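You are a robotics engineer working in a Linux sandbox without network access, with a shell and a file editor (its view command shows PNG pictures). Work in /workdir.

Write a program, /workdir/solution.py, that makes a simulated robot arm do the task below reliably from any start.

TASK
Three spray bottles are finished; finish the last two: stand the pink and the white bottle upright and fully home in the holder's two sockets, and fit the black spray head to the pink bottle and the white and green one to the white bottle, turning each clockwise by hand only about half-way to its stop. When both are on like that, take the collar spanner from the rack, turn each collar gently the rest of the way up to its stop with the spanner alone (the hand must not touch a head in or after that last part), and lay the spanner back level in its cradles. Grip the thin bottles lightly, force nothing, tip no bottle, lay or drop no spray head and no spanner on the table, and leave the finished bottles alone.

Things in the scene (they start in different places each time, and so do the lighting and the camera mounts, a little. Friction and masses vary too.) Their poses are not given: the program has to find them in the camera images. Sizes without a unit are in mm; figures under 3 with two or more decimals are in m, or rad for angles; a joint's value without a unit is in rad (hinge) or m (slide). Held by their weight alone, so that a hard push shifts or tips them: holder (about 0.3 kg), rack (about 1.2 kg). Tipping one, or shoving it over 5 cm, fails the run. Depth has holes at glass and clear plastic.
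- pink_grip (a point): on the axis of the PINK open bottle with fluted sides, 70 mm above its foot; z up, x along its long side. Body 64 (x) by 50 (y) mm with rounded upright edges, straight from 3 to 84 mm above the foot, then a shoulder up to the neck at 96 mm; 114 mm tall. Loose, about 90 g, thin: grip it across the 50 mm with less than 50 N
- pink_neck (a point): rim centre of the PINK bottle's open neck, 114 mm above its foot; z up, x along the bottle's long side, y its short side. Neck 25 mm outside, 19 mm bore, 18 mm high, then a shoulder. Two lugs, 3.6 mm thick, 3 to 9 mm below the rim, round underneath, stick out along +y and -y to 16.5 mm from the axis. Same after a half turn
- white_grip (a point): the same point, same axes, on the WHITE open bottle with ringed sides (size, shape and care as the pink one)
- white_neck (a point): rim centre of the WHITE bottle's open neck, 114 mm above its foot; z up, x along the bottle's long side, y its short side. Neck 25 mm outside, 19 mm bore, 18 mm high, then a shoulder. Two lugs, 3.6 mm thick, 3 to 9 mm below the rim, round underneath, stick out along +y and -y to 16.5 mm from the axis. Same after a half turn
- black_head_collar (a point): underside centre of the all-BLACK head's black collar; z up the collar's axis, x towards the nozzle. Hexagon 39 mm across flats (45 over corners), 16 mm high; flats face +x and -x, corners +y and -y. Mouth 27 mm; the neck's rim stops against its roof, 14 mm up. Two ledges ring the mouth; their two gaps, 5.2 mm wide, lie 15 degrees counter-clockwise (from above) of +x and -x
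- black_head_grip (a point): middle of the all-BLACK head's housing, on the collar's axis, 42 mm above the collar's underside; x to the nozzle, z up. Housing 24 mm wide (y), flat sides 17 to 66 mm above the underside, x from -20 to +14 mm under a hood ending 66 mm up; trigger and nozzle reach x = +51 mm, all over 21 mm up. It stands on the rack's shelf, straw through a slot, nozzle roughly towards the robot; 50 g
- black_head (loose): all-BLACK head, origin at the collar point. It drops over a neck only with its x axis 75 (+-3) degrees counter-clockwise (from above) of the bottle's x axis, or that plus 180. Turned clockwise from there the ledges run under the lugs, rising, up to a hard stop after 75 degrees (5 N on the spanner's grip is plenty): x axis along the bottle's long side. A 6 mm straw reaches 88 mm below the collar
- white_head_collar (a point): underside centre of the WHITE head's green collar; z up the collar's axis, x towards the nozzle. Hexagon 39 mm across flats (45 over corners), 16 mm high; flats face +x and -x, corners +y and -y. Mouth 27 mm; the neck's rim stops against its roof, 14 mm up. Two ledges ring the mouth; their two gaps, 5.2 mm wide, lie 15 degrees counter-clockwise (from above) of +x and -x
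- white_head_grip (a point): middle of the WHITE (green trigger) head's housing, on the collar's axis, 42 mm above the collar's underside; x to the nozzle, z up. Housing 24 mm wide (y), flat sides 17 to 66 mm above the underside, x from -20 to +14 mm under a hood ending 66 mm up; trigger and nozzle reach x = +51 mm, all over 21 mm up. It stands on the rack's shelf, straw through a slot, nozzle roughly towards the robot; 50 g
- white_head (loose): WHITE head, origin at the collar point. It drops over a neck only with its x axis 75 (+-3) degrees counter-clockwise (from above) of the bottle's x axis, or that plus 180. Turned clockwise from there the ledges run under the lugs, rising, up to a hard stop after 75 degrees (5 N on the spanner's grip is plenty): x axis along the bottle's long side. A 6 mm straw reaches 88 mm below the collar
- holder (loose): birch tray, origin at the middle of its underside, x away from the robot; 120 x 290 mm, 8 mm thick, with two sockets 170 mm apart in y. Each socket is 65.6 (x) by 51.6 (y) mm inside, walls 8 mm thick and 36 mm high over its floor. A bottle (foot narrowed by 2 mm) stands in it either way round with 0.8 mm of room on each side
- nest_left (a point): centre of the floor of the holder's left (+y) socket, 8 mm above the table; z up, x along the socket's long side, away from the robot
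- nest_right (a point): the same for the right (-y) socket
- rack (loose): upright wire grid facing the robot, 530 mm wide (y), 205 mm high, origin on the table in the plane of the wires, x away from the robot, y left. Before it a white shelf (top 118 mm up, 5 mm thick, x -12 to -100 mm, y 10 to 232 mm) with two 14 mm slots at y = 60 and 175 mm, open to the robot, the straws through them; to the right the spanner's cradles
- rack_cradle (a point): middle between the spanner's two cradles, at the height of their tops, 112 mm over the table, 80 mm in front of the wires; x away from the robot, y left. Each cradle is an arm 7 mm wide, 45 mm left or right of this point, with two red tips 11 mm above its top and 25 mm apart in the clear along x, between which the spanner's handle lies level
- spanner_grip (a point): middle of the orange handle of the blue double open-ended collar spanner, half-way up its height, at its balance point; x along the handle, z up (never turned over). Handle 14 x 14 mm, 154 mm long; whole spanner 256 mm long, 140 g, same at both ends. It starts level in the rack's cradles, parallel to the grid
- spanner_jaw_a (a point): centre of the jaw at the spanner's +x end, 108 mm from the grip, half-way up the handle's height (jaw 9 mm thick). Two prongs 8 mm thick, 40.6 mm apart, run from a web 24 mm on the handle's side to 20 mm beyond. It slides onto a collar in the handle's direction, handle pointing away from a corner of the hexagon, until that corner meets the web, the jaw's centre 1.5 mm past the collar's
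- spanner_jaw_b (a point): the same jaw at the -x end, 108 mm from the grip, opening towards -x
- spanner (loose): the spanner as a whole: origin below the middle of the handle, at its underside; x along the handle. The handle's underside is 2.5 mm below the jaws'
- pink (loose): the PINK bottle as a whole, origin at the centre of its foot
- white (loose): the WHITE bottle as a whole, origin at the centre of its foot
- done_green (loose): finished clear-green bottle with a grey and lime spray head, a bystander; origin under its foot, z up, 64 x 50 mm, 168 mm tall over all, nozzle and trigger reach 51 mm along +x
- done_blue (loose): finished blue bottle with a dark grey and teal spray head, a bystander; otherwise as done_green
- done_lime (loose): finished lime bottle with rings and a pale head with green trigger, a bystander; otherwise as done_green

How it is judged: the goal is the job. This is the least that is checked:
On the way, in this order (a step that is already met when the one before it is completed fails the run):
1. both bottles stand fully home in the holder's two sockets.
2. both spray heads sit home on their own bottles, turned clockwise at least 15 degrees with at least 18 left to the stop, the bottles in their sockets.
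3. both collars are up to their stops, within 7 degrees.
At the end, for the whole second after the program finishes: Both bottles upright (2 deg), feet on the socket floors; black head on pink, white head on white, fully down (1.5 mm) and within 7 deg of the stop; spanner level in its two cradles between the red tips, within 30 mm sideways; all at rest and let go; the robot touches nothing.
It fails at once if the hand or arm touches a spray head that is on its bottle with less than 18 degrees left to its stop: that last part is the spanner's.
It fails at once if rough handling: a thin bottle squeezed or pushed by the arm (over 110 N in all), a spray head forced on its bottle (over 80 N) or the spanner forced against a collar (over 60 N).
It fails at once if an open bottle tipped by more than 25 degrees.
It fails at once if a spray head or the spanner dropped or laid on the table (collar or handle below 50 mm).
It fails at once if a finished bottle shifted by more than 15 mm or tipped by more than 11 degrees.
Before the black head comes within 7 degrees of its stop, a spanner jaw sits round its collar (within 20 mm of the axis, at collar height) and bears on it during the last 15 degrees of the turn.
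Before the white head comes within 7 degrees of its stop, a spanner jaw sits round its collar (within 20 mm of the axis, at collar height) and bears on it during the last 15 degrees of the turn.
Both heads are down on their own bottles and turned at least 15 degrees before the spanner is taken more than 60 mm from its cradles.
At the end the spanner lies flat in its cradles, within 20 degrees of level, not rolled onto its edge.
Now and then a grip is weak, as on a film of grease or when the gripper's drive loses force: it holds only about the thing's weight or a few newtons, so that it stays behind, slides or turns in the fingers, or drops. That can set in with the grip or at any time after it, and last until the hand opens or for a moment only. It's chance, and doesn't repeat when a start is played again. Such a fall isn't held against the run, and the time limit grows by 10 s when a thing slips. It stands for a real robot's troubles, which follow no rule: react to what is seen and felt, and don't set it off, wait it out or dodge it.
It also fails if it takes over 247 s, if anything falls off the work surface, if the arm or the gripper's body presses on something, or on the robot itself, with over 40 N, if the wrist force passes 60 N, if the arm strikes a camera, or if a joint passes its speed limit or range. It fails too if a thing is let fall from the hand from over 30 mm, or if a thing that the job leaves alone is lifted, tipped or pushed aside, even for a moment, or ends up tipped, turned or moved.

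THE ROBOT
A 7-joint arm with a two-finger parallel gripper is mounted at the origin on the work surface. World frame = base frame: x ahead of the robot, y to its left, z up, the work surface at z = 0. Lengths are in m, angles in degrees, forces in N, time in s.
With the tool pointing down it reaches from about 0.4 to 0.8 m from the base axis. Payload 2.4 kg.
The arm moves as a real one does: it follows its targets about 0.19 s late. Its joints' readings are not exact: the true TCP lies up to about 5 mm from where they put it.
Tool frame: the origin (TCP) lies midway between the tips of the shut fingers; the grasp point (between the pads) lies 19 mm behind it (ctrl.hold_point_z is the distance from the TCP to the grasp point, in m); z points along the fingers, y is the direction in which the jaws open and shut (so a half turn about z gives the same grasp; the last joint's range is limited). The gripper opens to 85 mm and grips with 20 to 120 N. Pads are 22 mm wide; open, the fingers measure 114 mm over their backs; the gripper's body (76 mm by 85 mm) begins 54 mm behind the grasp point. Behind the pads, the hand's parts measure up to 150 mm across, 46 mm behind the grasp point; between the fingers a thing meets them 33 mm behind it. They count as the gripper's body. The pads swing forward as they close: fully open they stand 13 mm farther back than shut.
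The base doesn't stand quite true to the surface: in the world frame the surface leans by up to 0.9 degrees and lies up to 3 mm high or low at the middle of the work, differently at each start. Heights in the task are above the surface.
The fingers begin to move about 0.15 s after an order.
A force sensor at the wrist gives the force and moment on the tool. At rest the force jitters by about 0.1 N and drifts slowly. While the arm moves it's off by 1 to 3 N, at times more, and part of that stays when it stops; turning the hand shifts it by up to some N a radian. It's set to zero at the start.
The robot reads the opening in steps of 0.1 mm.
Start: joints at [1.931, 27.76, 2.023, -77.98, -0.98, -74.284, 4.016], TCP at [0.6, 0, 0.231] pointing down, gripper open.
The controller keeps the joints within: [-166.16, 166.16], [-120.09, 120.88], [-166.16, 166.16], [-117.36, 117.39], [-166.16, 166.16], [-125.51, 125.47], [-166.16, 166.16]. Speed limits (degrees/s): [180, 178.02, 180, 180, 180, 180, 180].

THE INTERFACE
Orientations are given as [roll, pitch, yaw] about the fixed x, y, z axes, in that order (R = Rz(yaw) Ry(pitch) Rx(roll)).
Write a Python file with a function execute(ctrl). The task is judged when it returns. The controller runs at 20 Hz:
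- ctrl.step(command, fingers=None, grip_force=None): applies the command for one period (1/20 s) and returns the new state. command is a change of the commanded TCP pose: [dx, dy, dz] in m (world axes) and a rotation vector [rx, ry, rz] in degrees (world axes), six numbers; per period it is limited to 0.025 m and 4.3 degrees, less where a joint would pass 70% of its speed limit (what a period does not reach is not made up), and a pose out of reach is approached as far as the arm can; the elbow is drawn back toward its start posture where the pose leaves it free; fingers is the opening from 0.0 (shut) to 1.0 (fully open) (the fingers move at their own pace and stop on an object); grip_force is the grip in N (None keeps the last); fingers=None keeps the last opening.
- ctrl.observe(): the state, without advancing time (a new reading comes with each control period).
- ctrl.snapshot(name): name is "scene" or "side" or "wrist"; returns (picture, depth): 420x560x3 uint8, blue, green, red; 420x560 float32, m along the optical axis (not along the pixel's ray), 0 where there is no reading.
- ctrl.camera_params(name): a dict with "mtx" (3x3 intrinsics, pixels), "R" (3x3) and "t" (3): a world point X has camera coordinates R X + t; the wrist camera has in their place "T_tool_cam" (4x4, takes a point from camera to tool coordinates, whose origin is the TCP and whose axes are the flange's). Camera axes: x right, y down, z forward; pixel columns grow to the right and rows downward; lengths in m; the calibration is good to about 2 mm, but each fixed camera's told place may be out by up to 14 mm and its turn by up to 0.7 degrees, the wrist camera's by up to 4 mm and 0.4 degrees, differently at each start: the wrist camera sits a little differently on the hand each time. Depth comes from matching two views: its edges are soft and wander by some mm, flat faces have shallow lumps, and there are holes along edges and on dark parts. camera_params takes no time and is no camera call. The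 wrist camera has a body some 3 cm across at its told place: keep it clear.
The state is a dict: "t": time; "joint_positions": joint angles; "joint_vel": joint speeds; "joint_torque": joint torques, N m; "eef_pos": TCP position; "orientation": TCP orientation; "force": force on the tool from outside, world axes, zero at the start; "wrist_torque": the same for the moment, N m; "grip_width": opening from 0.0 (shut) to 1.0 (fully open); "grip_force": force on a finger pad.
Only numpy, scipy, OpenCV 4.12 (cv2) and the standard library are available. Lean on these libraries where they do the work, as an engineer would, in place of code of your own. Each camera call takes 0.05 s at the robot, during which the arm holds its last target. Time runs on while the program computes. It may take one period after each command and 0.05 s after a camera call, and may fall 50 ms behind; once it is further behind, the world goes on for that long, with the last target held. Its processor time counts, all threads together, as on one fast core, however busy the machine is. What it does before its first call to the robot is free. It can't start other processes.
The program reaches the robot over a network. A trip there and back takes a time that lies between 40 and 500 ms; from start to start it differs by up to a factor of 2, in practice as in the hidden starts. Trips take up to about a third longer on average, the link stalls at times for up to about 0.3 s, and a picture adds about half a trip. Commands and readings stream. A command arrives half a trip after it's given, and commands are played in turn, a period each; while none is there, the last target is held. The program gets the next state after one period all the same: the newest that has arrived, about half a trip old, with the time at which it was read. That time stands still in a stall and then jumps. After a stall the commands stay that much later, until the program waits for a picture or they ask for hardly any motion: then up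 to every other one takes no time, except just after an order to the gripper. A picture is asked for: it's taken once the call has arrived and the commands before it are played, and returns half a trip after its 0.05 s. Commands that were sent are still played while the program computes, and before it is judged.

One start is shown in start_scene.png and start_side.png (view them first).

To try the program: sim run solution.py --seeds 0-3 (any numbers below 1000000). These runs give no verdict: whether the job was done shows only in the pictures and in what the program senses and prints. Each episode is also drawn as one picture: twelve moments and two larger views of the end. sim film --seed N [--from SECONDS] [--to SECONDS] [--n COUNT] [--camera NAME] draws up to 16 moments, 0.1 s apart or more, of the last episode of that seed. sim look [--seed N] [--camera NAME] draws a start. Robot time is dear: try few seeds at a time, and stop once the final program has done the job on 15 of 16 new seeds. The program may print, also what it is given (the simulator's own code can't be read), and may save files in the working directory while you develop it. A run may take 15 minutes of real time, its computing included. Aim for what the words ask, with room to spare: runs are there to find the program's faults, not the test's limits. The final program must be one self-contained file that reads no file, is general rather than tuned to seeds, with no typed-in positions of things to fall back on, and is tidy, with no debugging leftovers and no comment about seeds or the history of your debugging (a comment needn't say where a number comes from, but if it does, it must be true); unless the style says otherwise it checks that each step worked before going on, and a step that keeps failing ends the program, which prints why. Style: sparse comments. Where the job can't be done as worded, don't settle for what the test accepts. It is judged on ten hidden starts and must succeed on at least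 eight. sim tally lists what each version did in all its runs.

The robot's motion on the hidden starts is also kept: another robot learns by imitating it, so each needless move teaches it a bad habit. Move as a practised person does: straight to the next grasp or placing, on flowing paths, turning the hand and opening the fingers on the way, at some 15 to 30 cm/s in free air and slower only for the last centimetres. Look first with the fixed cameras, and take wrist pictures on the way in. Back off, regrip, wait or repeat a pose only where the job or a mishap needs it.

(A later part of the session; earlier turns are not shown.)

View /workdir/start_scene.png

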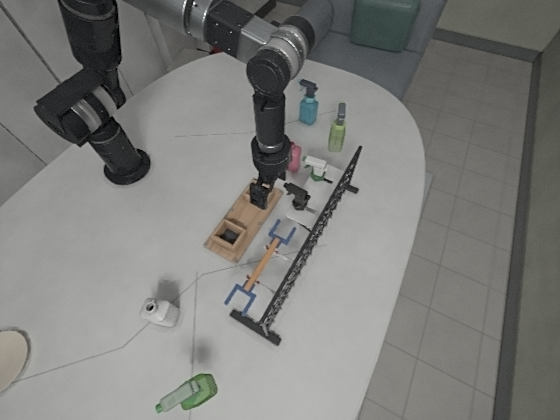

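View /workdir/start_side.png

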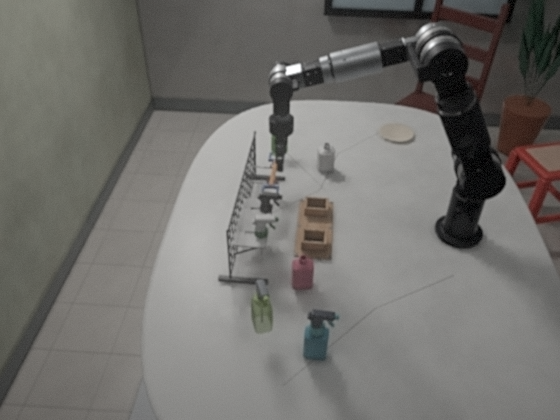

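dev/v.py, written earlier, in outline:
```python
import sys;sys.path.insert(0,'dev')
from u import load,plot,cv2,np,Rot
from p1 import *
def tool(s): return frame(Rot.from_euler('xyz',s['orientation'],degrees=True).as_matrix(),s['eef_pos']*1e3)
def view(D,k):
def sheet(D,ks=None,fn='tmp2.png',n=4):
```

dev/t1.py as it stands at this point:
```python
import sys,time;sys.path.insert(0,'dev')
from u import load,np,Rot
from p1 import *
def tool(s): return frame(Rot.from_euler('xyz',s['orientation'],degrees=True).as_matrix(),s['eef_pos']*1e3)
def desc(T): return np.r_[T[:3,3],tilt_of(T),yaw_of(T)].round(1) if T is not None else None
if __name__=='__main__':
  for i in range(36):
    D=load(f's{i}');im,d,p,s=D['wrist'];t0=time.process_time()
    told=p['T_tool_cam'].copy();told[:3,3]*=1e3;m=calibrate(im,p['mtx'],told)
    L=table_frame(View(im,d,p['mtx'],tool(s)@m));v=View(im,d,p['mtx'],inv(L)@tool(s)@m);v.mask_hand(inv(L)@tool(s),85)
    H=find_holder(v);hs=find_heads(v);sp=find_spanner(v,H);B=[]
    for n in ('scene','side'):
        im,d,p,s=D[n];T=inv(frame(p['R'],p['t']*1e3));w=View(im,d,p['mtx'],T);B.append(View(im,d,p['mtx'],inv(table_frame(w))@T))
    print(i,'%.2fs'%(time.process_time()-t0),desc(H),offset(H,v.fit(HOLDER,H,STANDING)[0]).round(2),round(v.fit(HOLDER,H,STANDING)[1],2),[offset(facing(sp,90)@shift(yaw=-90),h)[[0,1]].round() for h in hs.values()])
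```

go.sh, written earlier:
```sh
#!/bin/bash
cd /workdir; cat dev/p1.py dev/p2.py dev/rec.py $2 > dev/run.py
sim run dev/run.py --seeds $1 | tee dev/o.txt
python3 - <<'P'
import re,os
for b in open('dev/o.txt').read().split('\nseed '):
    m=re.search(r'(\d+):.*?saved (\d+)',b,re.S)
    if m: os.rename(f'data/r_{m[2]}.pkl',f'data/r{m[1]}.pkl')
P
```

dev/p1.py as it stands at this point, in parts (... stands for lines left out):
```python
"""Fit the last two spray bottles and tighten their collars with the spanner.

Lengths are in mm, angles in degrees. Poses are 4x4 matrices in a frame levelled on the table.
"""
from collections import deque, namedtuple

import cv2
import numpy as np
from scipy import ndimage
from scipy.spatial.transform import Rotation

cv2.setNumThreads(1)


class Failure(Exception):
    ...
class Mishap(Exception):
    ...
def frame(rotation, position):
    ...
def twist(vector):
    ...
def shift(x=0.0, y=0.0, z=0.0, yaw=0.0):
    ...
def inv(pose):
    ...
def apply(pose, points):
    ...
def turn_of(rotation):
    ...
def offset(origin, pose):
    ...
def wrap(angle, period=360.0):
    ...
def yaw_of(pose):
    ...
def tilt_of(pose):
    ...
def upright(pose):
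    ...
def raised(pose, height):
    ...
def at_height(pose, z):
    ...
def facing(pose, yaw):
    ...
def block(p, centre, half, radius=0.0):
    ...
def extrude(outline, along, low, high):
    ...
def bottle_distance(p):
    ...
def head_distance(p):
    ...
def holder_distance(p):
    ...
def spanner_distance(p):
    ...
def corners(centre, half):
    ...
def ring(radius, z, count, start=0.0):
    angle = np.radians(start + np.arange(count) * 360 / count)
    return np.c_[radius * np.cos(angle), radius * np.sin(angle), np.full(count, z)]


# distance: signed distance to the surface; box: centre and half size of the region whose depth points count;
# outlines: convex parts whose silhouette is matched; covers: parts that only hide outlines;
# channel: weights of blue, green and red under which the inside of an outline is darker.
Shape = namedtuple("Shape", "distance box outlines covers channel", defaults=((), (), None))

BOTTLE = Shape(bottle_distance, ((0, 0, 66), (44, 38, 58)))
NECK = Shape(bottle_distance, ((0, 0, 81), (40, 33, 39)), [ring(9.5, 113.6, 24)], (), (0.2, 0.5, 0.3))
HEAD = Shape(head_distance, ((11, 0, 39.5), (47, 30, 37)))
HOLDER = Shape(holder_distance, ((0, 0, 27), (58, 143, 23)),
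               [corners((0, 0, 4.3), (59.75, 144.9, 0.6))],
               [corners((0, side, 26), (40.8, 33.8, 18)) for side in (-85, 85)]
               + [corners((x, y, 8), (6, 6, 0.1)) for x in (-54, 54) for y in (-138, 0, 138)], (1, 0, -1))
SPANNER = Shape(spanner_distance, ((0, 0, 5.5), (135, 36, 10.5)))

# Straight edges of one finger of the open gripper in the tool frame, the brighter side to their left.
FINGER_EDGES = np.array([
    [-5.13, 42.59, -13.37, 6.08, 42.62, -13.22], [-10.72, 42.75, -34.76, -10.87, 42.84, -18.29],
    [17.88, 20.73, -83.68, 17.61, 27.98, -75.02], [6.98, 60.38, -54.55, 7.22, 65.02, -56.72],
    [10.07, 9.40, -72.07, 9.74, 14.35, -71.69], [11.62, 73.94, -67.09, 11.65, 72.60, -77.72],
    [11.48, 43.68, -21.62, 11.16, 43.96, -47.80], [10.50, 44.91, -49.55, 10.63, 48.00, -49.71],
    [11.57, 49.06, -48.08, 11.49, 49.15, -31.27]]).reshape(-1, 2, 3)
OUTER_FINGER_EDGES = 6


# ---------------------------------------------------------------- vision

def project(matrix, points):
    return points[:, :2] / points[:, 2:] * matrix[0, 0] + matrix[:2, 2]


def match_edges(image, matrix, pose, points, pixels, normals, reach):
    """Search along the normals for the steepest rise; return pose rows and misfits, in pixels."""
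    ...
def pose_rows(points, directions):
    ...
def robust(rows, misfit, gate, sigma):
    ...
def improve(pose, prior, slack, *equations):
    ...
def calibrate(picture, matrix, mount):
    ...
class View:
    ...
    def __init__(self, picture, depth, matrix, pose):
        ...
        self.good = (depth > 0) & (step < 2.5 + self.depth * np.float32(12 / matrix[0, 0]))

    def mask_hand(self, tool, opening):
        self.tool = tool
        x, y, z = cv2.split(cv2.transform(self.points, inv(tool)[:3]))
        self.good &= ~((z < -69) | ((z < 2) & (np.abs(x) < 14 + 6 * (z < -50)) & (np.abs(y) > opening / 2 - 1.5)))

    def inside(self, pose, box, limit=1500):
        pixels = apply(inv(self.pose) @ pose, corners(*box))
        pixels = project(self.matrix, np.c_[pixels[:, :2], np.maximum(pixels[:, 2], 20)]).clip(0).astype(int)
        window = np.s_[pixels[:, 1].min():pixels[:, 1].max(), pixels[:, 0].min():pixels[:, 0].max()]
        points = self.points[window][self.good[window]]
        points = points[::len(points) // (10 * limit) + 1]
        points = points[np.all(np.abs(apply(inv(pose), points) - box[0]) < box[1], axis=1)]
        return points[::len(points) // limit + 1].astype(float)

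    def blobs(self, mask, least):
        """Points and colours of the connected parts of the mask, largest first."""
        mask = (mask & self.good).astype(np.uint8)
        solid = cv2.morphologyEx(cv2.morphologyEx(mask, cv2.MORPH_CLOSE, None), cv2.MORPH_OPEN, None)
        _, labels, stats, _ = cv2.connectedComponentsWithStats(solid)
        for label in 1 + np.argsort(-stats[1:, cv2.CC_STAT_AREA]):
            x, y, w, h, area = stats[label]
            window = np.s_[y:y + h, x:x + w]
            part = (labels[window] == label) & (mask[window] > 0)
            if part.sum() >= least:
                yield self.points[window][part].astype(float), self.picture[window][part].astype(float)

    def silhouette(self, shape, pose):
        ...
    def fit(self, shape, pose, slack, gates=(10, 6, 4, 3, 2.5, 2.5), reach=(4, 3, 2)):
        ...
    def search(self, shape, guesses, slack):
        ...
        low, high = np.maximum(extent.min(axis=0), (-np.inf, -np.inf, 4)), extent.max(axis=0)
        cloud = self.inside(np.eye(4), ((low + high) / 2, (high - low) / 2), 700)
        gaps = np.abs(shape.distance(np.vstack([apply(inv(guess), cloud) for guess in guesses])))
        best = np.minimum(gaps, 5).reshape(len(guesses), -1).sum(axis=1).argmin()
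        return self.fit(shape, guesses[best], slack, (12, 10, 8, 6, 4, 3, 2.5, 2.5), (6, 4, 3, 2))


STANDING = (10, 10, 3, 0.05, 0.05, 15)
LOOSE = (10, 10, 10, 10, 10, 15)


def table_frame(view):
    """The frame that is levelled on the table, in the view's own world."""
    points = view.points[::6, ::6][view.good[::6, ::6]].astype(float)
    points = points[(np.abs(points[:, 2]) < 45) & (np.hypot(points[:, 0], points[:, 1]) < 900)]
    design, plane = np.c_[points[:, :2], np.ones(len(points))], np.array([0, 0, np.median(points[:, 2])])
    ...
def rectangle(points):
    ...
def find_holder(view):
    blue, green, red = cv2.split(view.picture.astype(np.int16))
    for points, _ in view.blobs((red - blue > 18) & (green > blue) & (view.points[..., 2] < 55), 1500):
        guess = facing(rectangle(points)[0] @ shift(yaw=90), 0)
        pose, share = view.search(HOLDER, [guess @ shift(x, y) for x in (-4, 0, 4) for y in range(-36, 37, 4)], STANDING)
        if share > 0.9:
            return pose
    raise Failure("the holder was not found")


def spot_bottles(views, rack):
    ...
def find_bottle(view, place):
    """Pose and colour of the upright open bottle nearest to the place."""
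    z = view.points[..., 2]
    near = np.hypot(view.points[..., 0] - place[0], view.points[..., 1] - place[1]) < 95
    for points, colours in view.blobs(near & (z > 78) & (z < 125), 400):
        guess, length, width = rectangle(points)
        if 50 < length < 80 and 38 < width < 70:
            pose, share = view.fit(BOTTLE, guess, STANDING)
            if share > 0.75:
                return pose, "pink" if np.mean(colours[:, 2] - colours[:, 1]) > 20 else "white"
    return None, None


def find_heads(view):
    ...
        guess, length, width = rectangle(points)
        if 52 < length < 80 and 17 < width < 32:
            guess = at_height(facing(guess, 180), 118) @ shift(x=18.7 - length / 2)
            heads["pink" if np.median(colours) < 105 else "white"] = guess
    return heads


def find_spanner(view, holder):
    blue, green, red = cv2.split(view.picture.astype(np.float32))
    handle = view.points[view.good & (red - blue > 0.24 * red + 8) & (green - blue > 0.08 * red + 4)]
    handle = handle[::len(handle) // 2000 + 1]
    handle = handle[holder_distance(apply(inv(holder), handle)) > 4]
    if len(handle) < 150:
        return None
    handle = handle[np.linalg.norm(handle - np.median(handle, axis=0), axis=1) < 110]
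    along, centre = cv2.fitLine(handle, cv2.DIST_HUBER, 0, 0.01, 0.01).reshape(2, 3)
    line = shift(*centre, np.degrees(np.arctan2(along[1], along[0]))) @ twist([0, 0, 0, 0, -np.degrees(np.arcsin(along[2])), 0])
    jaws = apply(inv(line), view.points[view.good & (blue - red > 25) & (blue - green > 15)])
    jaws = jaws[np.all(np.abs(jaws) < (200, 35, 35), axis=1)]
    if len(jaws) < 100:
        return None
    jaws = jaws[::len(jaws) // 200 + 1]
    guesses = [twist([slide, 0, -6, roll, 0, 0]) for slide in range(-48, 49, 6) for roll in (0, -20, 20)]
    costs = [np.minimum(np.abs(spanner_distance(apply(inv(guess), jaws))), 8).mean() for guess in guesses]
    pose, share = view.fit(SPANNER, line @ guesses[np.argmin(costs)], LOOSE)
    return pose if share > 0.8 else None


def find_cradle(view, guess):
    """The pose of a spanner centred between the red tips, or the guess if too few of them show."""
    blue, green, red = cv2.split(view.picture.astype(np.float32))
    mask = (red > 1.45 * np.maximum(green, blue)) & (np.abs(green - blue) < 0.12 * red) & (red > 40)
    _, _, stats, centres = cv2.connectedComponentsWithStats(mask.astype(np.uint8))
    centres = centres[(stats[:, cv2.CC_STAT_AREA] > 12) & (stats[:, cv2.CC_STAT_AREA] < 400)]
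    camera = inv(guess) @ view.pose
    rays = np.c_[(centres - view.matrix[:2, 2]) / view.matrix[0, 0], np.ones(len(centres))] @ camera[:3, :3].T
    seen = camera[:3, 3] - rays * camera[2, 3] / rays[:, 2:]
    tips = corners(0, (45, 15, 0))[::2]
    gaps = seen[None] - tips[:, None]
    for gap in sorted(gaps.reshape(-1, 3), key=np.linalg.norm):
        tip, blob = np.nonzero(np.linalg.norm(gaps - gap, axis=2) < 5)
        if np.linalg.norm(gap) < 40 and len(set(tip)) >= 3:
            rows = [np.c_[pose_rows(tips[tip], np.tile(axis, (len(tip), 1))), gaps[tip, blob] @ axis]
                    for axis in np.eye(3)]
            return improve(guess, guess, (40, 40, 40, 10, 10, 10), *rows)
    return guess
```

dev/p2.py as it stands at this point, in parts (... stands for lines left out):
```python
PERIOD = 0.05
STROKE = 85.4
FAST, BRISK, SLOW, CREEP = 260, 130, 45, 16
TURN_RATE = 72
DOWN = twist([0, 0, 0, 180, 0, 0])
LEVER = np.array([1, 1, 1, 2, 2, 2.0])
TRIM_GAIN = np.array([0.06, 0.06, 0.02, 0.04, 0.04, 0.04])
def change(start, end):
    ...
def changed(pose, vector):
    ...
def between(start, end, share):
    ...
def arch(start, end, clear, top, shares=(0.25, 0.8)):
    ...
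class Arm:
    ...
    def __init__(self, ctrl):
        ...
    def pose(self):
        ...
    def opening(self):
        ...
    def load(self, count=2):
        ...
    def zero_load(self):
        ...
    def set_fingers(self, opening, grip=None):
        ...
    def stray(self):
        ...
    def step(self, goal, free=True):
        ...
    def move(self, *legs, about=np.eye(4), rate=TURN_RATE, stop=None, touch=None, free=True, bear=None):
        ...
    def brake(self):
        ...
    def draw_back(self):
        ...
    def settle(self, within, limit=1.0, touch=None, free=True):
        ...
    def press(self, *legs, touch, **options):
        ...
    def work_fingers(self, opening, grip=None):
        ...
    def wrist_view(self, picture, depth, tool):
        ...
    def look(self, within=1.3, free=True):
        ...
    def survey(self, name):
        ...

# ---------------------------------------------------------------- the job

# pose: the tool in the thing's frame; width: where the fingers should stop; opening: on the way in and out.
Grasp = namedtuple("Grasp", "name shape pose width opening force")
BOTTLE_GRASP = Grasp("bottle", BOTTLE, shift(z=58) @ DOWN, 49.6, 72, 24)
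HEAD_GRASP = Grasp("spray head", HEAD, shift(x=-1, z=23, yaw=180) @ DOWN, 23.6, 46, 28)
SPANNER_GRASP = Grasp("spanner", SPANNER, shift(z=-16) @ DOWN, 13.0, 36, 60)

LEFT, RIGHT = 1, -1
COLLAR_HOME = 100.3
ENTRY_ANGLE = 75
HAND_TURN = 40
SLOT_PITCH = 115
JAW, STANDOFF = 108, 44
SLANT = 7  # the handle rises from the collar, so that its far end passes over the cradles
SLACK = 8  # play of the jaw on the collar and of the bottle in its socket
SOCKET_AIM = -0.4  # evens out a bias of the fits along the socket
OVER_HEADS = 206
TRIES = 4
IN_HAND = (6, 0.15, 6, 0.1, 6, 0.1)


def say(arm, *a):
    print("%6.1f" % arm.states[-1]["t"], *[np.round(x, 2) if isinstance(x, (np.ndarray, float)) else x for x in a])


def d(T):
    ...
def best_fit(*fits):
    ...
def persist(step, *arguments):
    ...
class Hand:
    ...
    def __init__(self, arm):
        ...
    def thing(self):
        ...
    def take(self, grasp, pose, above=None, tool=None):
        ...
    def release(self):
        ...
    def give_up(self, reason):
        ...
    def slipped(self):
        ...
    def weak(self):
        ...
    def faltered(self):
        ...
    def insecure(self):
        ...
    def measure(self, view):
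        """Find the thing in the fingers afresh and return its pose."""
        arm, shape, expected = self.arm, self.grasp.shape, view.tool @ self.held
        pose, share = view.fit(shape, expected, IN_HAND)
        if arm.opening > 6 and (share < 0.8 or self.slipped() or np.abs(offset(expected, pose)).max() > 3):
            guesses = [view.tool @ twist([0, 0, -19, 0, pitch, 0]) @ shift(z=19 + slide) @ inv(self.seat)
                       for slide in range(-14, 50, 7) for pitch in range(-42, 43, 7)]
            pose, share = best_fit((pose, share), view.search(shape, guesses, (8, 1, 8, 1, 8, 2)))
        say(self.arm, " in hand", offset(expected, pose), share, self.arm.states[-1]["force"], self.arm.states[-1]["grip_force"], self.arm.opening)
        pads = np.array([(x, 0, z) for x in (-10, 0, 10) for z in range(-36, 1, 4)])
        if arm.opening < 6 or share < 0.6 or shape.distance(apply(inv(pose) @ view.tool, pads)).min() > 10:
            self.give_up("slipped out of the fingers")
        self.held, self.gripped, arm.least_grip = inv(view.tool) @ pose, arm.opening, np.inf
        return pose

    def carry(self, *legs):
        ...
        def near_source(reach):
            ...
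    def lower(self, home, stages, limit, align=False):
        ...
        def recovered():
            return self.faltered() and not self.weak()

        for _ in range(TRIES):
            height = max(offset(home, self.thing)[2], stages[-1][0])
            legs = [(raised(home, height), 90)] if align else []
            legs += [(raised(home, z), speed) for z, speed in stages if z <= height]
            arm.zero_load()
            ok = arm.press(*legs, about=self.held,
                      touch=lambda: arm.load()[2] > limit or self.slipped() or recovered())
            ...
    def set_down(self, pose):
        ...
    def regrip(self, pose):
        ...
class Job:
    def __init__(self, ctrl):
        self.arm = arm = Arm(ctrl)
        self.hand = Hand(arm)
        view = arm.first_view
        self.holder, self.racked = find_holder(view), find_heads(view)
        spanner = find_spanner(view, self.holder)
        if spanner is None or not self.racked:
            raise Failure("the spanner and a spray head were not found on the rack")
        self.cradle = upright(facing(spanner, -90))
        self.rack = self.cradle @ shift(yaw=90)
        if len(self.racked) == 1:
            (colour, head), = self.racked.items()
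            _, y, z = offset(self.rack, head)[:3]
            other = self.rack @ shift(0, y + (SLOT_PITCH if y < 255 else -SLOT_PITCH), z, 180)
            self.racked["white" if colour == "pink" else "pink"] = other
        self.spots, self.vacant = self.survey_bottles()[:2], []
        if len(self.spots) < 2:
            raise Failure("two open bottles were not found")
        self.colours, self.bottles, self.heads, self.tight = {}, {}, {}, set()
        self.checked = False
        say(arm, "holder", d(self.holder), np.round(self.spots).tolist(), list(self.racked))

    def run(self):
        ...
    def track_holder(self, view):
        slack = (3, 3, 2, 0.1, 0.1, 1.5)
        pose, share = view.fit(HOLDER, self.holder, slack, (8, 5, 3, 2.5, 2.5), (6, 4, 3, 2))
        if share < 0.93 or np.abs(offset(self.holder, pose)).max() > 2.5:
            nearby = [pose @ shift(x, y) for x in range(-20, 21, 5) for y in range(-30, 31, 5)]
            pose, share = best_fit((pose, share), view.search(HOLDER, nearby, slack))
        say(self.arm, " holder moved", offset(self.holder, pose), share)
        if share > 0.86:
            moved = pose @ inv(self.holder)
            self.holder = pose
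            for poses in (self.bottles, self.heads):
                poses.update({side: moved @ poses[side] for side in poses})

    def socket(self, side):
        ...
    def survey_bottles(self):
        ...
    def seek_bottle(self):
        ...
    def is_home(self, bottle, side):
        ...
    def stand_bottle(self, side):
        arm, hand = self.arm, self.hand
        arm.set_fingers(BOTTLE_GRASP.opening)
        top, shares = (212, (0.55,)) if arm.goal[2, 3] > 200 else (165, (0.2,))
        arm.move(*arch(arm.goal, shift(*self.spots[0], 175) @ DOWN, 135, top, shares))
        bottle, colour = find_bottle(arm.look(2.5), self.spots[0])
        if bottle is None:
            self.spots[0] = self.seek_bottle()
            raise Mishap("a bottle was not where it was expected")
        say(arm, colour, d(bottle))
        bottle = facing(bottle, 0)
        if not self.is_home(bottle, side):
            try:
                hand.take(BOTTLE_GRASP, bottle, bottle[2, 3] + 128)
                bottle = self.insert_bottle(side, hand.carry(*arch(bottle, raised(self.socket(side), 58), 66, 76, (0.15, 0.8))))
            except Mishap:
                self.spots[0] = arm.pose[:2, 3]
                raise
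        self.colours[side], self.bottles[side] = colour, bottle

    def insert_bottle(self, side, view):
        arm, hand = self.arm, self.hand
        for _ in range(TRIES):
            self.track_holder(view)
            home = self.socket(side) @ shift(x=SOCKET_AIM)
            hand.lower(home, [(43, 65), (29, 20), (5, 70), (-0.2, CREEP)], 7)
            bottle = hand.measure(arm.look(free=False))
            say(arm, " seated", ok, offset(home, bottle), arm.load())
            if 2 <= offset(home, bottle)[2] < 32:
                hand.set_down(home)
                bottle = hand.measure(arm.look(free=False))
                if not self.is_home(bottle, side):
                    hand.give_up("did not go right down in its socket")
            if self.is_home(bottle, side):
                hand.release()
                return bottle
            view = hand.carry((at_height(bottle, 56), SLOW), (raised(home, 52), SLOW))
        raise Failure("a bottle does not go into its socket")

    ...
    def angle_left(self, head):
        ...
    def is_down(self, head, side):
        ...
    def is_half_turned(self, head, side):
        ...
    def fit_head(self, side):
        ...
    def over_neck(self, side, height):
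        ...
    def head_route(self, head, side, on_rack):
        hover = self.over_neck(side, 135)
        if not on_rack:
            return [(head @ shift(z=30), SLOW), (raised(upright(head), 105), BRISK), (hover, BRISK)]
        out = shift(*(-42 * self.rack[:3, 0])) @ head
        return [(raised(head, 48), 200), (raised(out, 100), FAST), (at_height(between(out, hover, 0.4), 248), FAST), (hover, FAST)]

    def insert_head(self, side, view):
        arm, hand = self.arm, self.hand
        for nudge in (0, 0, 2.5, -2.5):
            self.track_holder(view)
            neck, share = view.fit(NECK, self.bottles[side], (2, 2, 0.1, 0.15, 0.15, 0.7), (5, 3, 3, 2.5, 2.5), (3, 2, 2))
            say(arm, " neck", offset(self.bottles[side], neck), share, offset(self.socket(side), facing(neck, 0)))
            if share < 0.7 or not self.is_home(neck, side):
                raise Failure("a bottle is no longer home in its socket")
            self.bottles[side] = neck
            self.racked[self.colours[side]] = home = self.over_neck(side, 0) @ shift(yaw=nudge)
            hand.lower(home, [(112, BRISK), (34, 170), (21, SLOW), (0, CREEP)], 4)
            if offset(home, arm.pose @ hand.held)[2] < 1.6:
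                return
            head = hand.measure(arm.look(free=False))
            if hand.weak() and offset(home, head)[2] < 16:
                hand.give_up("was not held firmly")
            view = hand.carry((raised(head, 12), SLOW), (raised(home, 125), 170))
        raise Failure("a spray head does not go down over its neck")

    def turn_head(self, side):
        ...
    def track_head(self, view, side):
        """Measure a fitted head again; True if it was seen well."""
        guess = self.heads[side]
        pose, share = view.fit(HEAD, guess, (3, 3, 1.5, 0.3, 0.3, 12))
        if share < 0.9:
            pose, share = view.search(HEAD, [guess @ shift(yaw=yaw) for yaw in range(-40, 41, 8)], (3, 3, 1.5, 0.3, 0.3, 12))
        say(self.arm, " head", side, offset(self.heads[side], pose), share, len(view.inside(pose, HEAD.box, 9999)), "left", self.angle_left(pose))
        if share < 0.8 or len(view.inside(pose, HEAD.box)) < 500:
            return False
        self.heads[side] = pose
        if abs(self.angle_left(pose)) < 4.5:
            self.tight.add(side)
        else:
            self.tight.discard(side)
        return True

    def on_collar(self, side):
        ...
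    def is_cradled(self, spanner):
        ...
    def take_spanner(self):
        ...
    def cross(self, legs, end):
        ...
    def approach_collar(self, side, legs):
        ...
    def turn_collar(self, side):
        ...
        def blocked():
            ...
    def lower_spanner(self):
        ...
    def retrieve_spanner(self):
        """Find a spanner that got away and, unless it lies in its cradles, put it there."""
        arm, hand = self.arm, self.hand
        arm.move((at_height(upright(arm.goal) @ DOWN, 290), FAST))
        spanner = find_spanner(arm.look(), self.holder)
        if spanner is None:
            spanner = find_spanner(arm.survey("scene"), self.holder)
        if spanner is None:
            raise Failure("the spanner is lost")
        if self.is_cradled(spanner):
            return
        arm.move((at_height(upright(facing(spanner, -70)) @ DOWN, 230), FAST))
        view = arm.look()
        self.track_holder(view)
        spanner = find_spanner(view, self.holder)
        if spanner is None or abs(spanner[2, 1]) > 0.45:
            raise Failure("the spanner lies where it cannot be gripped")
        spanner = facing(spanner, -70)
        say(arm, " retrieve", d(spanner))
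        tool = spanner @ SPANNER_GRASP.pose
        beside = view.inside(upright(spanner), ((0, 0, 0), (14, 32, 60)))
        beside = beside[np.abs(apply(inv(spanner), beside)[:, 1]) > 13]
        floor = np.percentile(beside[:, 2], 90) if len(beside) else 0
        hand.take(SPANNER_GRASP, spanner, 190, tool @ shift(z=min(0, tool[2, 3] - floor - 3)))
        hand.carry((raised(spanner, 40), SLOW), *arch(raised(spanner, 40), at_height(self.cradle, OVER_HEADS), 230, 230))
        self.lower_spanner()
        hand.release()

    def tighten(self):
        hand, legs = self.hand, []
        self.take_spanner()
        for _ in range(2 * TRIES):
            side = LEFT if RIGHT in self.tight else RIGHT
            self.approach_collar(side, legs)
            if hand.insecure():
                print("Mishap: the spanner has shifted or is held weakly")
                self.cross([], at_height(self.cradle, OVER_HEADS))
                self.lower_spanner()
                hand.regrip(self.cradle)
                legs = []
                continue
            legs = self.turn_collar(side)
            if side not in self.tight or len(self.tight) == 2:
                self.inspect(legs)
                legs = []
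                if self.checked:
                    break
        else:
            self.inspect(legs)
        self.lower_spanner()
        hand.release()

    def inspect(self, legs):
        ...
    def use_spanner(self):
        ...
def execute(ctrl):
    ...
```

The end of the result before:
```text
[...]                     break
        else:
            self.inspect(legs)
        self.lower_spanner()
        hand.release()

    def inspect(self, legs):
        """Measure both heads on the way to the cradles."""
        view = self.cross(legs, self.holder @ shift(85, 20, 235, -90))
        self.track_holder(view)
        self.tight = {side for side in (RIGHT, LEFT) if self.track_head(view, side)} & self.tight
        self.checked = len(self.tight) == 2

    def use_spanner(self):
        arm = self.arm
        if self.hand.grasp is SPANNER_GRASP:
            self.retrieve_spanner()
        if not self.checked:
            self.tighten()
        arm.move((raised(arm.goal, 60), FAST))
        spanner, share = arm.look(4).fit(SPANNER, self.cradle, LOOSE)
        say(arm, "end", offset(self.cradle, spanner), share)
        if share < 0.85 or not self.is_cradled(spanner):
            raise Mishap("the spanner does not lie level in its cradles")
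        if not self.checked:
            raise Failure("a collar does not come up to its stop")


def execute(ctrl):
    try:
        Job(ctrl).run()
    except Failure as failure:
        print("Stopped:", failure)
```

```bash
cd /workdir && python3 - <<'E'
p1=open('/workdir/dev/p1.py').read(); p2=open('/workdir/dev/p2.py').read()
def rep(a,b,n=1):
    global p2
    assert p2.count(a)==n,(p2.count(a),a)
    p2=p2.replace(a,b)
def rep1(a,b):
    global p1
    assert p1.count(a)==1,(p1.count(a),a)
    p1=p1.replace(a,b)
rep1("""            if share > 0.75:
""","""            headless = len(view.inside(pose, ((0, 0, 150), (25, 25, 20)))) < 100
            if share > 0.75 and headless:
""")
rep1('"""Pose and colour of the upright open bottle nearest to the place."""','"""Pose and colour of an upright open bottle near the place."""')
rep1("""        pose, share = view.search(HOLDER, [guess @ shift(x, y) for x in (-4, 0, 4) for y in range(-36, 37, 4)], STANDING)
""","""        guesses = [guess @ shift(x, y) for x in (-4, 0, 4) for y in range(-36, 37, 4)]
        pose, share = view.search(HOLDER, guesses, STANDING)
""")
rep1("""    line = shift(*centre, np.degrees(np.arctan2(along[1], along[0]))) @ twist([0, 0, 0, 0, -np.degrees(np.arcsin(along[2])), 0])
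""","""    yaw, rise = np.degrees([np.arctan2(along[1], along[0]), np.arcsin(along[2])])
    line = shift(*centre, yaw) @ twist([0, 0, 0, 0, -rise, 0])
""")
rep1("x, y, w, h, area = stats[label]","x, y, w, h, _ = stats[label]")
rep('say(arm, " seated", ok, ','say(arm, " seated", ')
rep("""            ok = arm.press(*legs, about=self.held,
                      touch=lambda: arm.load()[2] > limit or self.slipped() or recovered())""",
"""            ok = arm.press(*legs, about=self.held, touch=lambda: arm.load()[2] > limit or self.slipped() or recovered())""")
rep("""                bottle = self.insert_bottle(side, hand.carry(*arch(bottle, raised(self.socket(side), 58), 66, 76, (0.15, 0.8))))
""","""                view = hand.carry(*arch(bottle, raised(self.socket(side), 58), 66, 76, (0.15, 0.8)))
                bottle = self.insert_bottle(side, view)
""")
rep("""        return [(raised(head, 48), 200), (raised(out, 100), FAST), (at_height(between(out, hover, 0.4), 248), FAST), (hover, FAST)]
""","""        via = at_height(between(out, hover, 0.4), 248)
        return [(raised(head, 48), 200), (raised(out, 100), FAST), (via, FAST), (hover, FAST)]
""")
rep("""            neck, share = view.fit(NECK, self.bottles[side], (2, 2, 0.1, 0.15, 0.15, 0.7), (5, 3, 3, 2.5, 2.5), (3, 2, 2))
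""","""            neck, share = view.fit(NECK, self.bottles[side], IN_SOCKET, (5, 3, 3, 2.5, 2.5), (3, 2, 2))
""")
rep("""        pose, share = view.fit(HEAD, guess, (3, 3, 1.5, 0.3, 0.3, 12))""","""        pose, share = view.fit(HEAD, guess, ON_NECK)""")
rep("for yaw in range(-40, 41, 8)], (3, 3, 1.5, 0.3, 0.3, 12))","for yaw in range(-40, 41, 8)], ON_NECK)")
rep("""        slack = (3, 3, 2, 0.1, 0.1, 1.5)
        pose, share = view.fit(HOLDER, self.holder, slack,""","""        pose, share = view.fit(HOLDER, self.holder, TRACKED,""")
rep("view.search(HOLDER, nearby, slack)","view.search(HOLDER, nearby, TRACKED)")
rep("view.search(shape, guesses, (8, 1, 8, 1, 8, 2))","view.search(shape, guesses, SLIPPED)")
rep("IN_HAND = (6, 0.15, 6, 0.1, 6, 0.1)\n","")
rep1("""STANDING = (10, 10, 3, 0.05, 0.05, 15)
LOOSE = (10, 10, 10, 10, 10, 15)
""","""# How far a fit may be expected to move a pose, along and about x, y and z.
LOOSE = (10, 10, 10, 10, 10, 15)
STANDING = (10, 10, 3, 0.05, 0.05, 15)
TRACKED = (3, 3, 2, 0.1, 0.1, 1.5)
IN_HAND = (6, 0.15, 6, 0.1, 6, 0.1)
SLIPPED = (8, 1, 8, 1, 8, 2)
IN_SOCKET = (2, 2, 0.1, 0.15, 0.15, 0.7)
ON_NECK = (3, 3, 1.5, 0.3, 0.3, 12)
""")
rep("""        hand.carry((raised(spanner, 40), SLOW), *arch(raised(spanner, 40), at_height(self.cradle, OVER_HEADS), 230, 230))
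""","""        lifted = raised(spanner, 25)
        hand.carry((lifted, SLOW), *arch(lifted, at_height(self.cradle, OVER_HEADS), 230, 230))
""")
p2=p2.replace("self.racked","self.unfitted").replace("self.unfitted","self.loose")
open('/workdir/dev/p1.py','w').write(p1);open('/workdir/dev/p2.py','w').write(p2)
E
sed -i 's/j.racked/j.loose/' dev/rec.py
cat > dev/build.py <<'E'
import re
s=open('/workdir/dev/p1.py').read()+open('/workdir/dev/p2.py').read()
s=re.sub(r'def say\(.*?\n\n\ndef d\(.*?\n\n\n','',s,flags=re.S)
s=re.sub(r'^ *say\(.*\n','',s,flags=re.M).replace('ok = arm.','arm.')
open('/workdir/solution.py','w').write(s)
E
cat > dev/drop.py <<'E'


_st=_Rec.step
def _step(s,command,fingers=None,grip_force=None):
    j=_jobs[-1];h=j.hand;n=getattr(s,'n',0)
    if n==0 and h.grasp is SPANNER_GRASP and j.arm.opening<15 and WHEN(j): n=1;fingers=0.25;print('INJECT',j.arm.states[-1]['t'])
    elif n:
        n+=1
        if n==7: fingers=0
    s.n=n
    return _st(s,command,fingers,grip_force)
_Rec.step=_step
def WHEN(j):
    if j.holder[1,3]>0: return j.arm.pose[0,3]<605 and j.arm.pose[2,3]>130
    return len(j.tight)==1 and j.arm.pose[1,3]>-40
E
python3 dev/build.py; awk 'length>120' solution.py; dev/go.sh 12,13 dev/drop.py | grep -vE "holder moved" | cut -c1-200 | awk '/^seed/||/INJECT/{p=/INJECT/; print; next} p'
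```

```text
seed 12: ran (49.07 s, 0.17 s of it while the program computed)
    INJECT 43.9917
      44.6  in hand [0. 0. 0. 0. 0. 0.] 0.0 [-0.04  0.06  0.24] 0.0 11.77
    Mishap: the spanner slipped out of the fingers
    Stopped: the spanner lies where it cannot be gripped
seed 13: ran (55.47 s, 0.11 s of it while the program computed)
    INJECT 50.9667
      51.7  in hand [0. 0. 0. 0. 0. 0.] 0.0 [ 0.37  0.67 -0.34] 0.0 0.99
    Mishap: the spanner slipped out of the fingers
    Stopped: the spanner is lost
seed 12 drawn, picture: /workdir/pics/film_69_12.png
seed 13 drawn, picture: /workdir/pics/film_69_13.png
```

```bash
cd /workdir && cat > dev/t12.py <<'E'
import sys;sys.path.insert(0,'dev')
from v import *
ims=[]
for s in sys.argv[1:]:
    D=load('r'+s);ims.append(np.hstack([e[0] for n,e in D['shots'][-4:]]))
cv2.imwrite('tmp2.png',np.vstack(ims))
E
python3 dev/t12.py 12 13
```

View /workdir/tmp2.png

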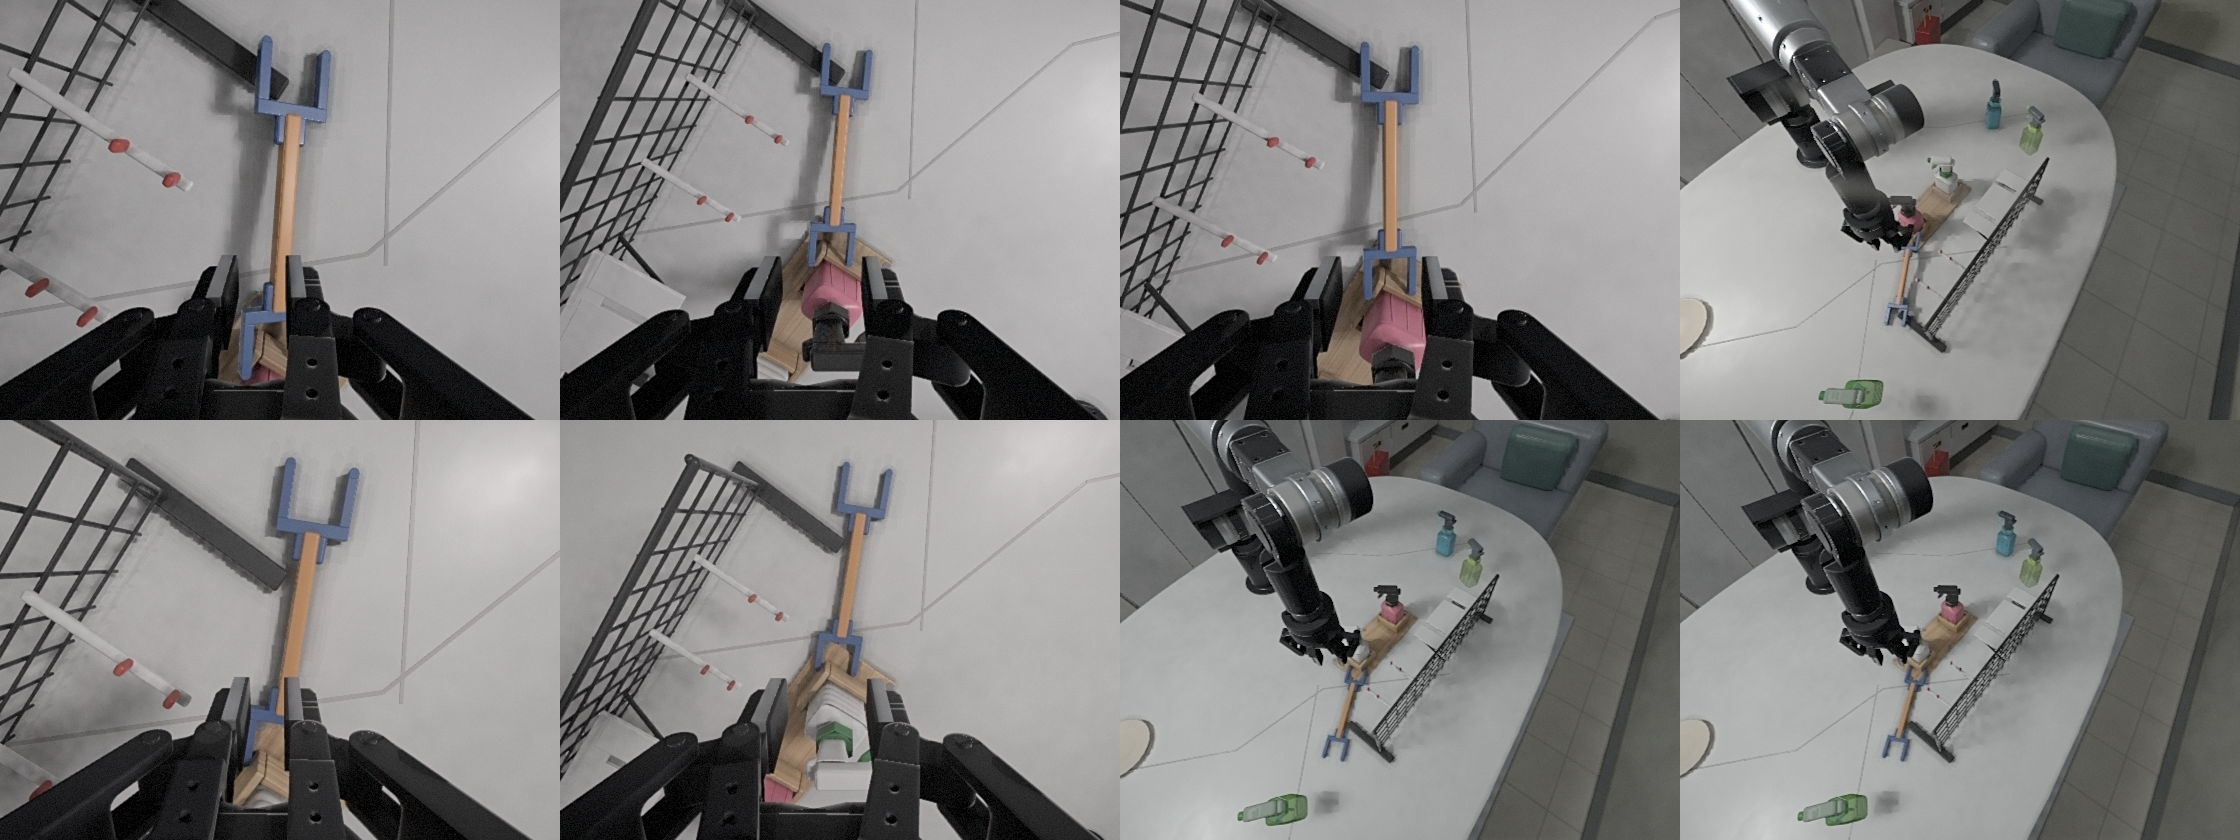

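```bash
cd /workdir && python3 - <<'E'
p1=open('/workdir/dev/p1.py').read(); p2=open('/workdir/dev/p2.py').read()
def rep(a,b,n=1):
    global p2
    assert p2.count(a)==n,(p2.count(a),a)
    p2=p2.replace(a,b)
def rep1(a,b):
    global p1
    assert p1.count(a)==1,(p1.count(a),a)
    p1=p1.replace(a,b)
i=p1.index("def find_spanner");j=p1.index("def find_cradle")
p1=p1[:i]+'''def find_spanner(view, holder):
    """Pose of the spanner if it is seen lying flat, else None."""
    blue, green, red = cv2.split(view.picture.astype(np.float32))
    orange = view.good & (red - blue > 0.24 * red + 8) & (green - blue > 0.08 * red + 4)
    steel = view.good & (blue - red > 25) & (blue - green > 15)
    handle = view.points[orange][::orange.sum() // 4000 + 1]
    handle = handle[holder_distance(apply(inv(holder), handle)) > 4]
    if len(handle) < 100:
        return None
    handle = handle[np.linalg.norm(handle - np.median(handle, axis=0), axis=1) < 110]
    along, centre = cv2.fitLine(handle, cv2.DIST_HUBER, 0, 0.01, 0.01).reshape(2, 3)
    yaw, rise = np.degrees([np.arctan2(along[1], along[0]), np.arcsin(along[2])])
    line = shift(*centre, yaw) @ twist([0, 0, 0, 0, -rise, 0])
    jaws = view.points[steel]
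    jaws = jaws[np.all(np.abs(apply(inv(line), jaws)) < (200, 40, 40), axis=1)]
    if len(jaws) < 100:
        return None
    jaws = jaws[::len(jaws) // 200 + 1]

    def gaps(pose):
        return np.abs(spanner_distance(apply(inv(pose), jaws)))

    guesses = [line @ twist([slide, 0, -6, roll, 0, 0]) for slide in range(-48, 49, 6) for roll in (0, -20, 20)]
    guess = min(guesses, key=lambda pose: np.minimum(gaps(pose), 8).mean())
    pose, _ = view.only(orange | steel).fit(SPANNER, guess, LOOSE)
    return pose if np.mean(gaps(pose) < 3) > 0.8 else None


def free_grasp(view, spanner, grasp):
    """A tool pose on a fallen spanner's handle, with nothing in the way of the hand coming in along its axis."""
    cloud = view.inside(upright(spanner), ((0, 0, 100), (150, 150, 170)), 20000)
    cloud = cloud[spanner_distance(apply(inv(spanner), cloud)) > 5]
    for roll, slide, rise in product((0, 12, -12, 24, -24), (0, 13, -13, 26, -26), (0, 6, 12, 16)):
        tool = spanner @ twist([slide, 0, 0, roll, 0, 0]) @ shift(z=rise) @ grasp
        x, y, z = apply(inv(tool), cloud).T
        if np.sum(np.any([(z < near) & (np.abs(x - middle) < length) & (np.abs(y) < width)
                          for near, middle, length, width in HAND_ENVELOPE], axis=0)) < 12 and tool[2, 3] > 2:
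            return tool
    return None


'''+p1[j:]
rep1("from collections import deque, namedtuple\n","from collections import deque, namedtuple\nfrom copy import copy\nfrom itertools import product\n")
rep1("""    def inside(self, pose""","""    def only(self, mask):
        view = copy(self)
        view.good = self.good & mask
        return view

    def inside(self, pose""")
rep1("OUTER_FINGER_EDGES = 6\n","""OUTER_FINGER_EDGES = 6

# Fingers, knuckles, body and camera in the tool frame: foremost z, middle x, half length, half width.
HAND_ENVELOPE = [(0, 0, 14, 30), (-30, 0, 22, 48), (-55, 0, 26, 75), (-68, 0, 43, 50), (-100, 70, 25, 25)]
""")
i=p2.index("        spanner = find_spanner(view, self.holder)\n        if spanner is None or abs");j=p2.index("        lifted = raised(spanner, 25)")
p2=p2[:i]+'''        spanner = find_spanner(view, self.holder)
        if spanner is None:
            raise Failure("the fallen spanner does not lie flat")
        spanner = facing(spanner, -70)
        tool = free_grasp(view, spanner, SPANNER_GRASP.pose)
        if tool is None:
            raise Failure("the fallen spanner lies where it cannot be gripped")
        say(arm, " retrieve", d(spanner), offset(spanner, tool @ DOWN))
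        arm.move((tool @ shift(z=-170), FAST))
        hand.take(SPANNER_GRASP, spanner, tool=tool)
'''+p2[j:]
rep("""        lifted = raised(spanner, 25)
        hand.carry((lifted, SLOW), *arch(lifted, at_height(self.cradle, OVER_HEADS), 230, 230))
""","""        hand.carry((hand.thing @ inv(hand.held) @ shift(z=-12) @ hand.held, SLOW))
        clear = arm.goal @ shift(z=arm.goal[2, 3] - 215) @ hand.held
        hand.carry((clear, BRISK), (at_height(self.cradle, OVER_HEADS), FAST))
""".replace("hand.thing @ inv(hand.held)","arm.goal"))
rep("shift(z=-16) @ DOWN, 13.0","shift(z=-20) @ DOWN, 13.0")
open('/workdir/dev/p1.py','w').write(p1);open('/workdir/dev/p2.py','w').write(p2)
E
cat > dev/t13.py <<'E'
import sys,time;sys.path.insert(0,'dev')
from v import *
from p1 import *
G=shift(z=-20)@twist([0,0,0,180,0,0])
for s,ks in (('12',(-3,-2)),('13',(-3,))):
    D=load('r'+s);H=D['log'][-1][8];print(D['mount'][:3,3])
    for k in ks:
        v=view(D,k);sp=find_spanner(v,H);print(s,k,None if sp is None else offset(np.eye(4),facing(sp,-70)))
        if sp is not None:
            sp=facing(sp,-70);t=time.time();g=free_grasp(v,sp,G);print('   ',g if g is None else offset(sp,g@twist([0,0,0,180,0,0])),time.time()-t)
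E
python3 dev/t13.py; python3 dev/t1.py | awk '{print $1,$2,$(NF-3),$(NF-2),$(NF-1),$NF}' | column -c 200
```

```text
[  75.57    7.76 -139.36]
12 -3 [ 557.13 -192.06   26.7    16.     -0.25  -62.42]
    [ -0.  -0. -14.  -0.   0.  -0.] 0.01941680908203125
12 -2 [ 556.9  -191.44   26.72   16.13   -0.35  -62.42]
    [-13.   0. -20.  -0.   0.  -0.] 0.02150869369506836
[  77.48    6.41 -139.76]
13 -3 [ 567.75 -203.96    9.43    2.25    1.05  -64.97]
    [-0. -0. -4. -0.  0. -0.] 0.01763129234313965
bash: column: command not found
```

```bash
cd /workdir && python3 - <<'E'
p2=open('/workdir/dev/p2.py').read()
i=p2.index("        arm.move((tool @ shift(z=-170), FAST))");j=p2.index("        self.lower_spanner()",i)
p2=p2[:i]+'''        clear = tool @ shift(z=min(tool[2, 3] - 205, -30))
        arm.move((clear, FAST), (tool @ shift(z=-15), BRISK))
        hand.take(SPANNER_GRASP, spanner, tool=tool)
        hand.carry((tool @ shift(z=-15) @ hand.held, SLOW), (clear @ hand.held, BRISK),
                   (at_height(self.cradle, OVER_HEADS), FAST))
'''+p2[j:]
open('/workdir/dev/p2.py','w').write(p2)
E
python3 dev/t1.py | cut -c1-130 | tail -36 | grep -c "\[array"; dev/go.sh 12,13 dev/drop.py | grep -vE "holder moved" | cut -c1-200 | awk '/^seed/||/peaks/||/INJECT/{p=/INJECT/; print; next} p'
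```

```text
36
seed 12: ran (88.36 s, 0.3 s of it while the program computed)
  peaks (forces smoothed over 0.04 s; joint_speed as a share of its limit): {'wrist_N': 9.39, 'joint_speed': 0.49}
    INJECT 48.1583
      49.1  in hand [0. 0. 0. 0. 0. 0.] 0.0 [-0.07  0.45  0.33] 0.0 0.0
    Mishap: the spanner slipped out of the fingers
      52.4  retrieve [ 563.75 -192.21   15.      0.     -0.97  -64.24] [-26.   0.  -8.  -0.   0.   0.]
      55.4  grip 12.43 61.95
      58.5  in hand [ 2.26  0.06  0.18 -0.    0.06  0.02] 1.0 [-0.44  0.44 -1.01] 60.63 12.43
      60.0  lowered True [ 0.01 -0.2   0.73 -0.03  0.   -0.01] [ 0.27  0.18 -0.18 -0.    0.01  0.  ]
      61.9 spanner [-0.96  1.21  0.58 -0.    0.04  0.11] 0.96
      61.9  cradle [ 0.83 -0.82  0.    0.   -0.04 -0.06]
      61.9  head -1 [ 0.01 -0.15  0.02 -0.03 -0.   -0.02] 0.94 5971 left 35.38
      63.5  grip 12.98 59.21
      65.1  in hand [-0.08  0.05 -0.26  0.01  0.05  0.02] 1.0 [-0.29  0.11 -1.35] 58.37 12.98
      69.9  turned True 35.38 [ -0.05  -0.21   0.09  -0.02  -0.01 -43.09] [ 1.11  0.36 -0.05  0.07 -0.2   0.  ]
      73.8  in hand [-0.02  0.02  0.03 -0.01 -0.01  0.01] 1.0 [-0.16  0.23 -1.28] 58.4 12.98
      73.8  head 1 [-0.58  0.61 -0.25  0.25  0.03 -0.82] 0.98 6432 left 34.3
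      79.8  turned True 34.3 [ -0.2    1.03  -0.24   0.04   0.04 -42.25] [ 0.47  0.4   0.68 -0.11 -0.08  0.07]
      83.1  in hand [-0.26  0.04  0.01  0.01  0.01  0.01] 1.0 [-0.41  0.3  -1.59] 58.43 12.98
      83.1  head -1 [ 0.2   0.02 -0.35 -0.05 -0.26 -1.45] 0.98 8251 left -1.45
      83.1  head 1 [ 0.49 -0.33  0.06 -0.13  0.05  0.4 ] 0.97 4622 left 0.4
      85.5  lowered True [ 0.37 -0.24  0.88 -0.01  0.    0.  ] [ 0.09  0.41  0.    0.01 -0.01 -0.  ]
      86.9 end [ 1.25  0.76 -0.3   0.27  0.14 -0.4 ] 0.97
    Done. Degrees left to the stop: {'white': 0.4, 'pink': -1.4}
seed 13: ran (90.38 s, 0.36 s of it while the program computed)
  peaks (forces smoothed over 0.04 s; joint_speed as a share of its limit): {'wrist_N': 12.78, 'joint_speed': 0.47}
    INJECT 47.425
      48.1  in hand [0. 0. 0. 0. 0. 0.] 0.0 [ 0.8   0.35 -0.07] 0.0 1.76
    Mishap: the spanner slipped out of the fingers
      51.5  retrieve [ 576.54 -204.88    9.2     0.09    1.91  -65.17] [ 0.  0. -4. -0.  0. -0.]
      54.5  grip 12.21 61.6
      55.2  in hand [ 0.91 -0.02 -1.98  0.   -0.18 -0.01] 0.83 [-0.2  -0.04 -0.55] 2.86 13.97
    Mishap: the grip on the spanner gave way
      55.9  lowered True [ 0.32 -0.16  0.74 -0.02 -0.03 -0.01] [-0.89 -0.59  0.55 -0.13  0.24 -0.01]
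      57.1  grip 12.21 61.37
      60.3  in hand [ 0.15 -0.04  0.26 -0.   -0.14 -0.04] 1.0 [ 0.55 -0.05 -1.39] 60.06 12.21
      61.9  lowered True [ 0.04 -0.17  0.59 -0.04 -0.01 -0.01] [ 0.12  0.19 -0.08 -0.    0.01 -0.  ]
      63.9 spanner [ 0.59  0.65  0.26  0.    0.03 -0.3 ] 0.96
      63.9  cradle [-1.13  0.99 -0.   -0.   -0.03  0.42]
      63.9  head -1 [ 0.15 -0.35  0.01 -0.08  0.04 -0.02] 0.96 7738 left 36.2
      65.7  grip 12.98 59.17
      67.5  in hand [-0.67  0.04 -0.24  0.02  0.05  0.02] 1.0 [ 0.44  0.42 -1.44] 58.37 12.98
      72.4  turned True 36.2 [  0.07  -0.06   0.04  -0.02  -0.02 -44.  ] [ 0.37 -0.15 -0.25  0.01 -0.09  0.04]
      76.1  in hand [0.01 0.01 0.07 0.   0.03 0.  ] 1.0 [ 0.14  0.27 -1.5 ] 58.41 12.98
      76.1  head 1 [ 0.35 -0.11  0.07  0.09 -0.05 -0.64] 0.98 6337 left 34.5
      82.0  turned True 34.5 [ -0.31   0.91  -0.3    0.03   0.01 -42.45] [ 0.71  0.49  0.59 -0.07 -0.06  0.07]
      85.4  in hand [ 0.01  0.02 -0.06  0.   -0.04  0.  ] 1.0 [ 0.66  0.53 -1.53] 58.44 12.98
      85.4  head -1 [ 1.05  0.29 -0.17 -0.23 -0.08 -1.58] 0.98 8352 left -1.57
      85.4  head 1 [ 0.04 -0.1   0.28 -0.06  0.08  0.21] 0.96 4751 left 0.21
      87.5  lowered True [ 0.39 -0.19  0.79 -0.01 -0.    0.01] [-0.15 -0.29 -0.03 -0.    0.01 -0.  ]
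      88.8 end [ 1.05 -0.57 -0.44  0.02  0.14  0.26] 0.97
    Done. Degrees left to the stop: {'white': -1.6, 'pink': 0.2}
seed 12 drawn, picture: /workdir/pics/film_71_12.png
seed 13 drawn, picture: /workdir/pics/film_71_13.png
```

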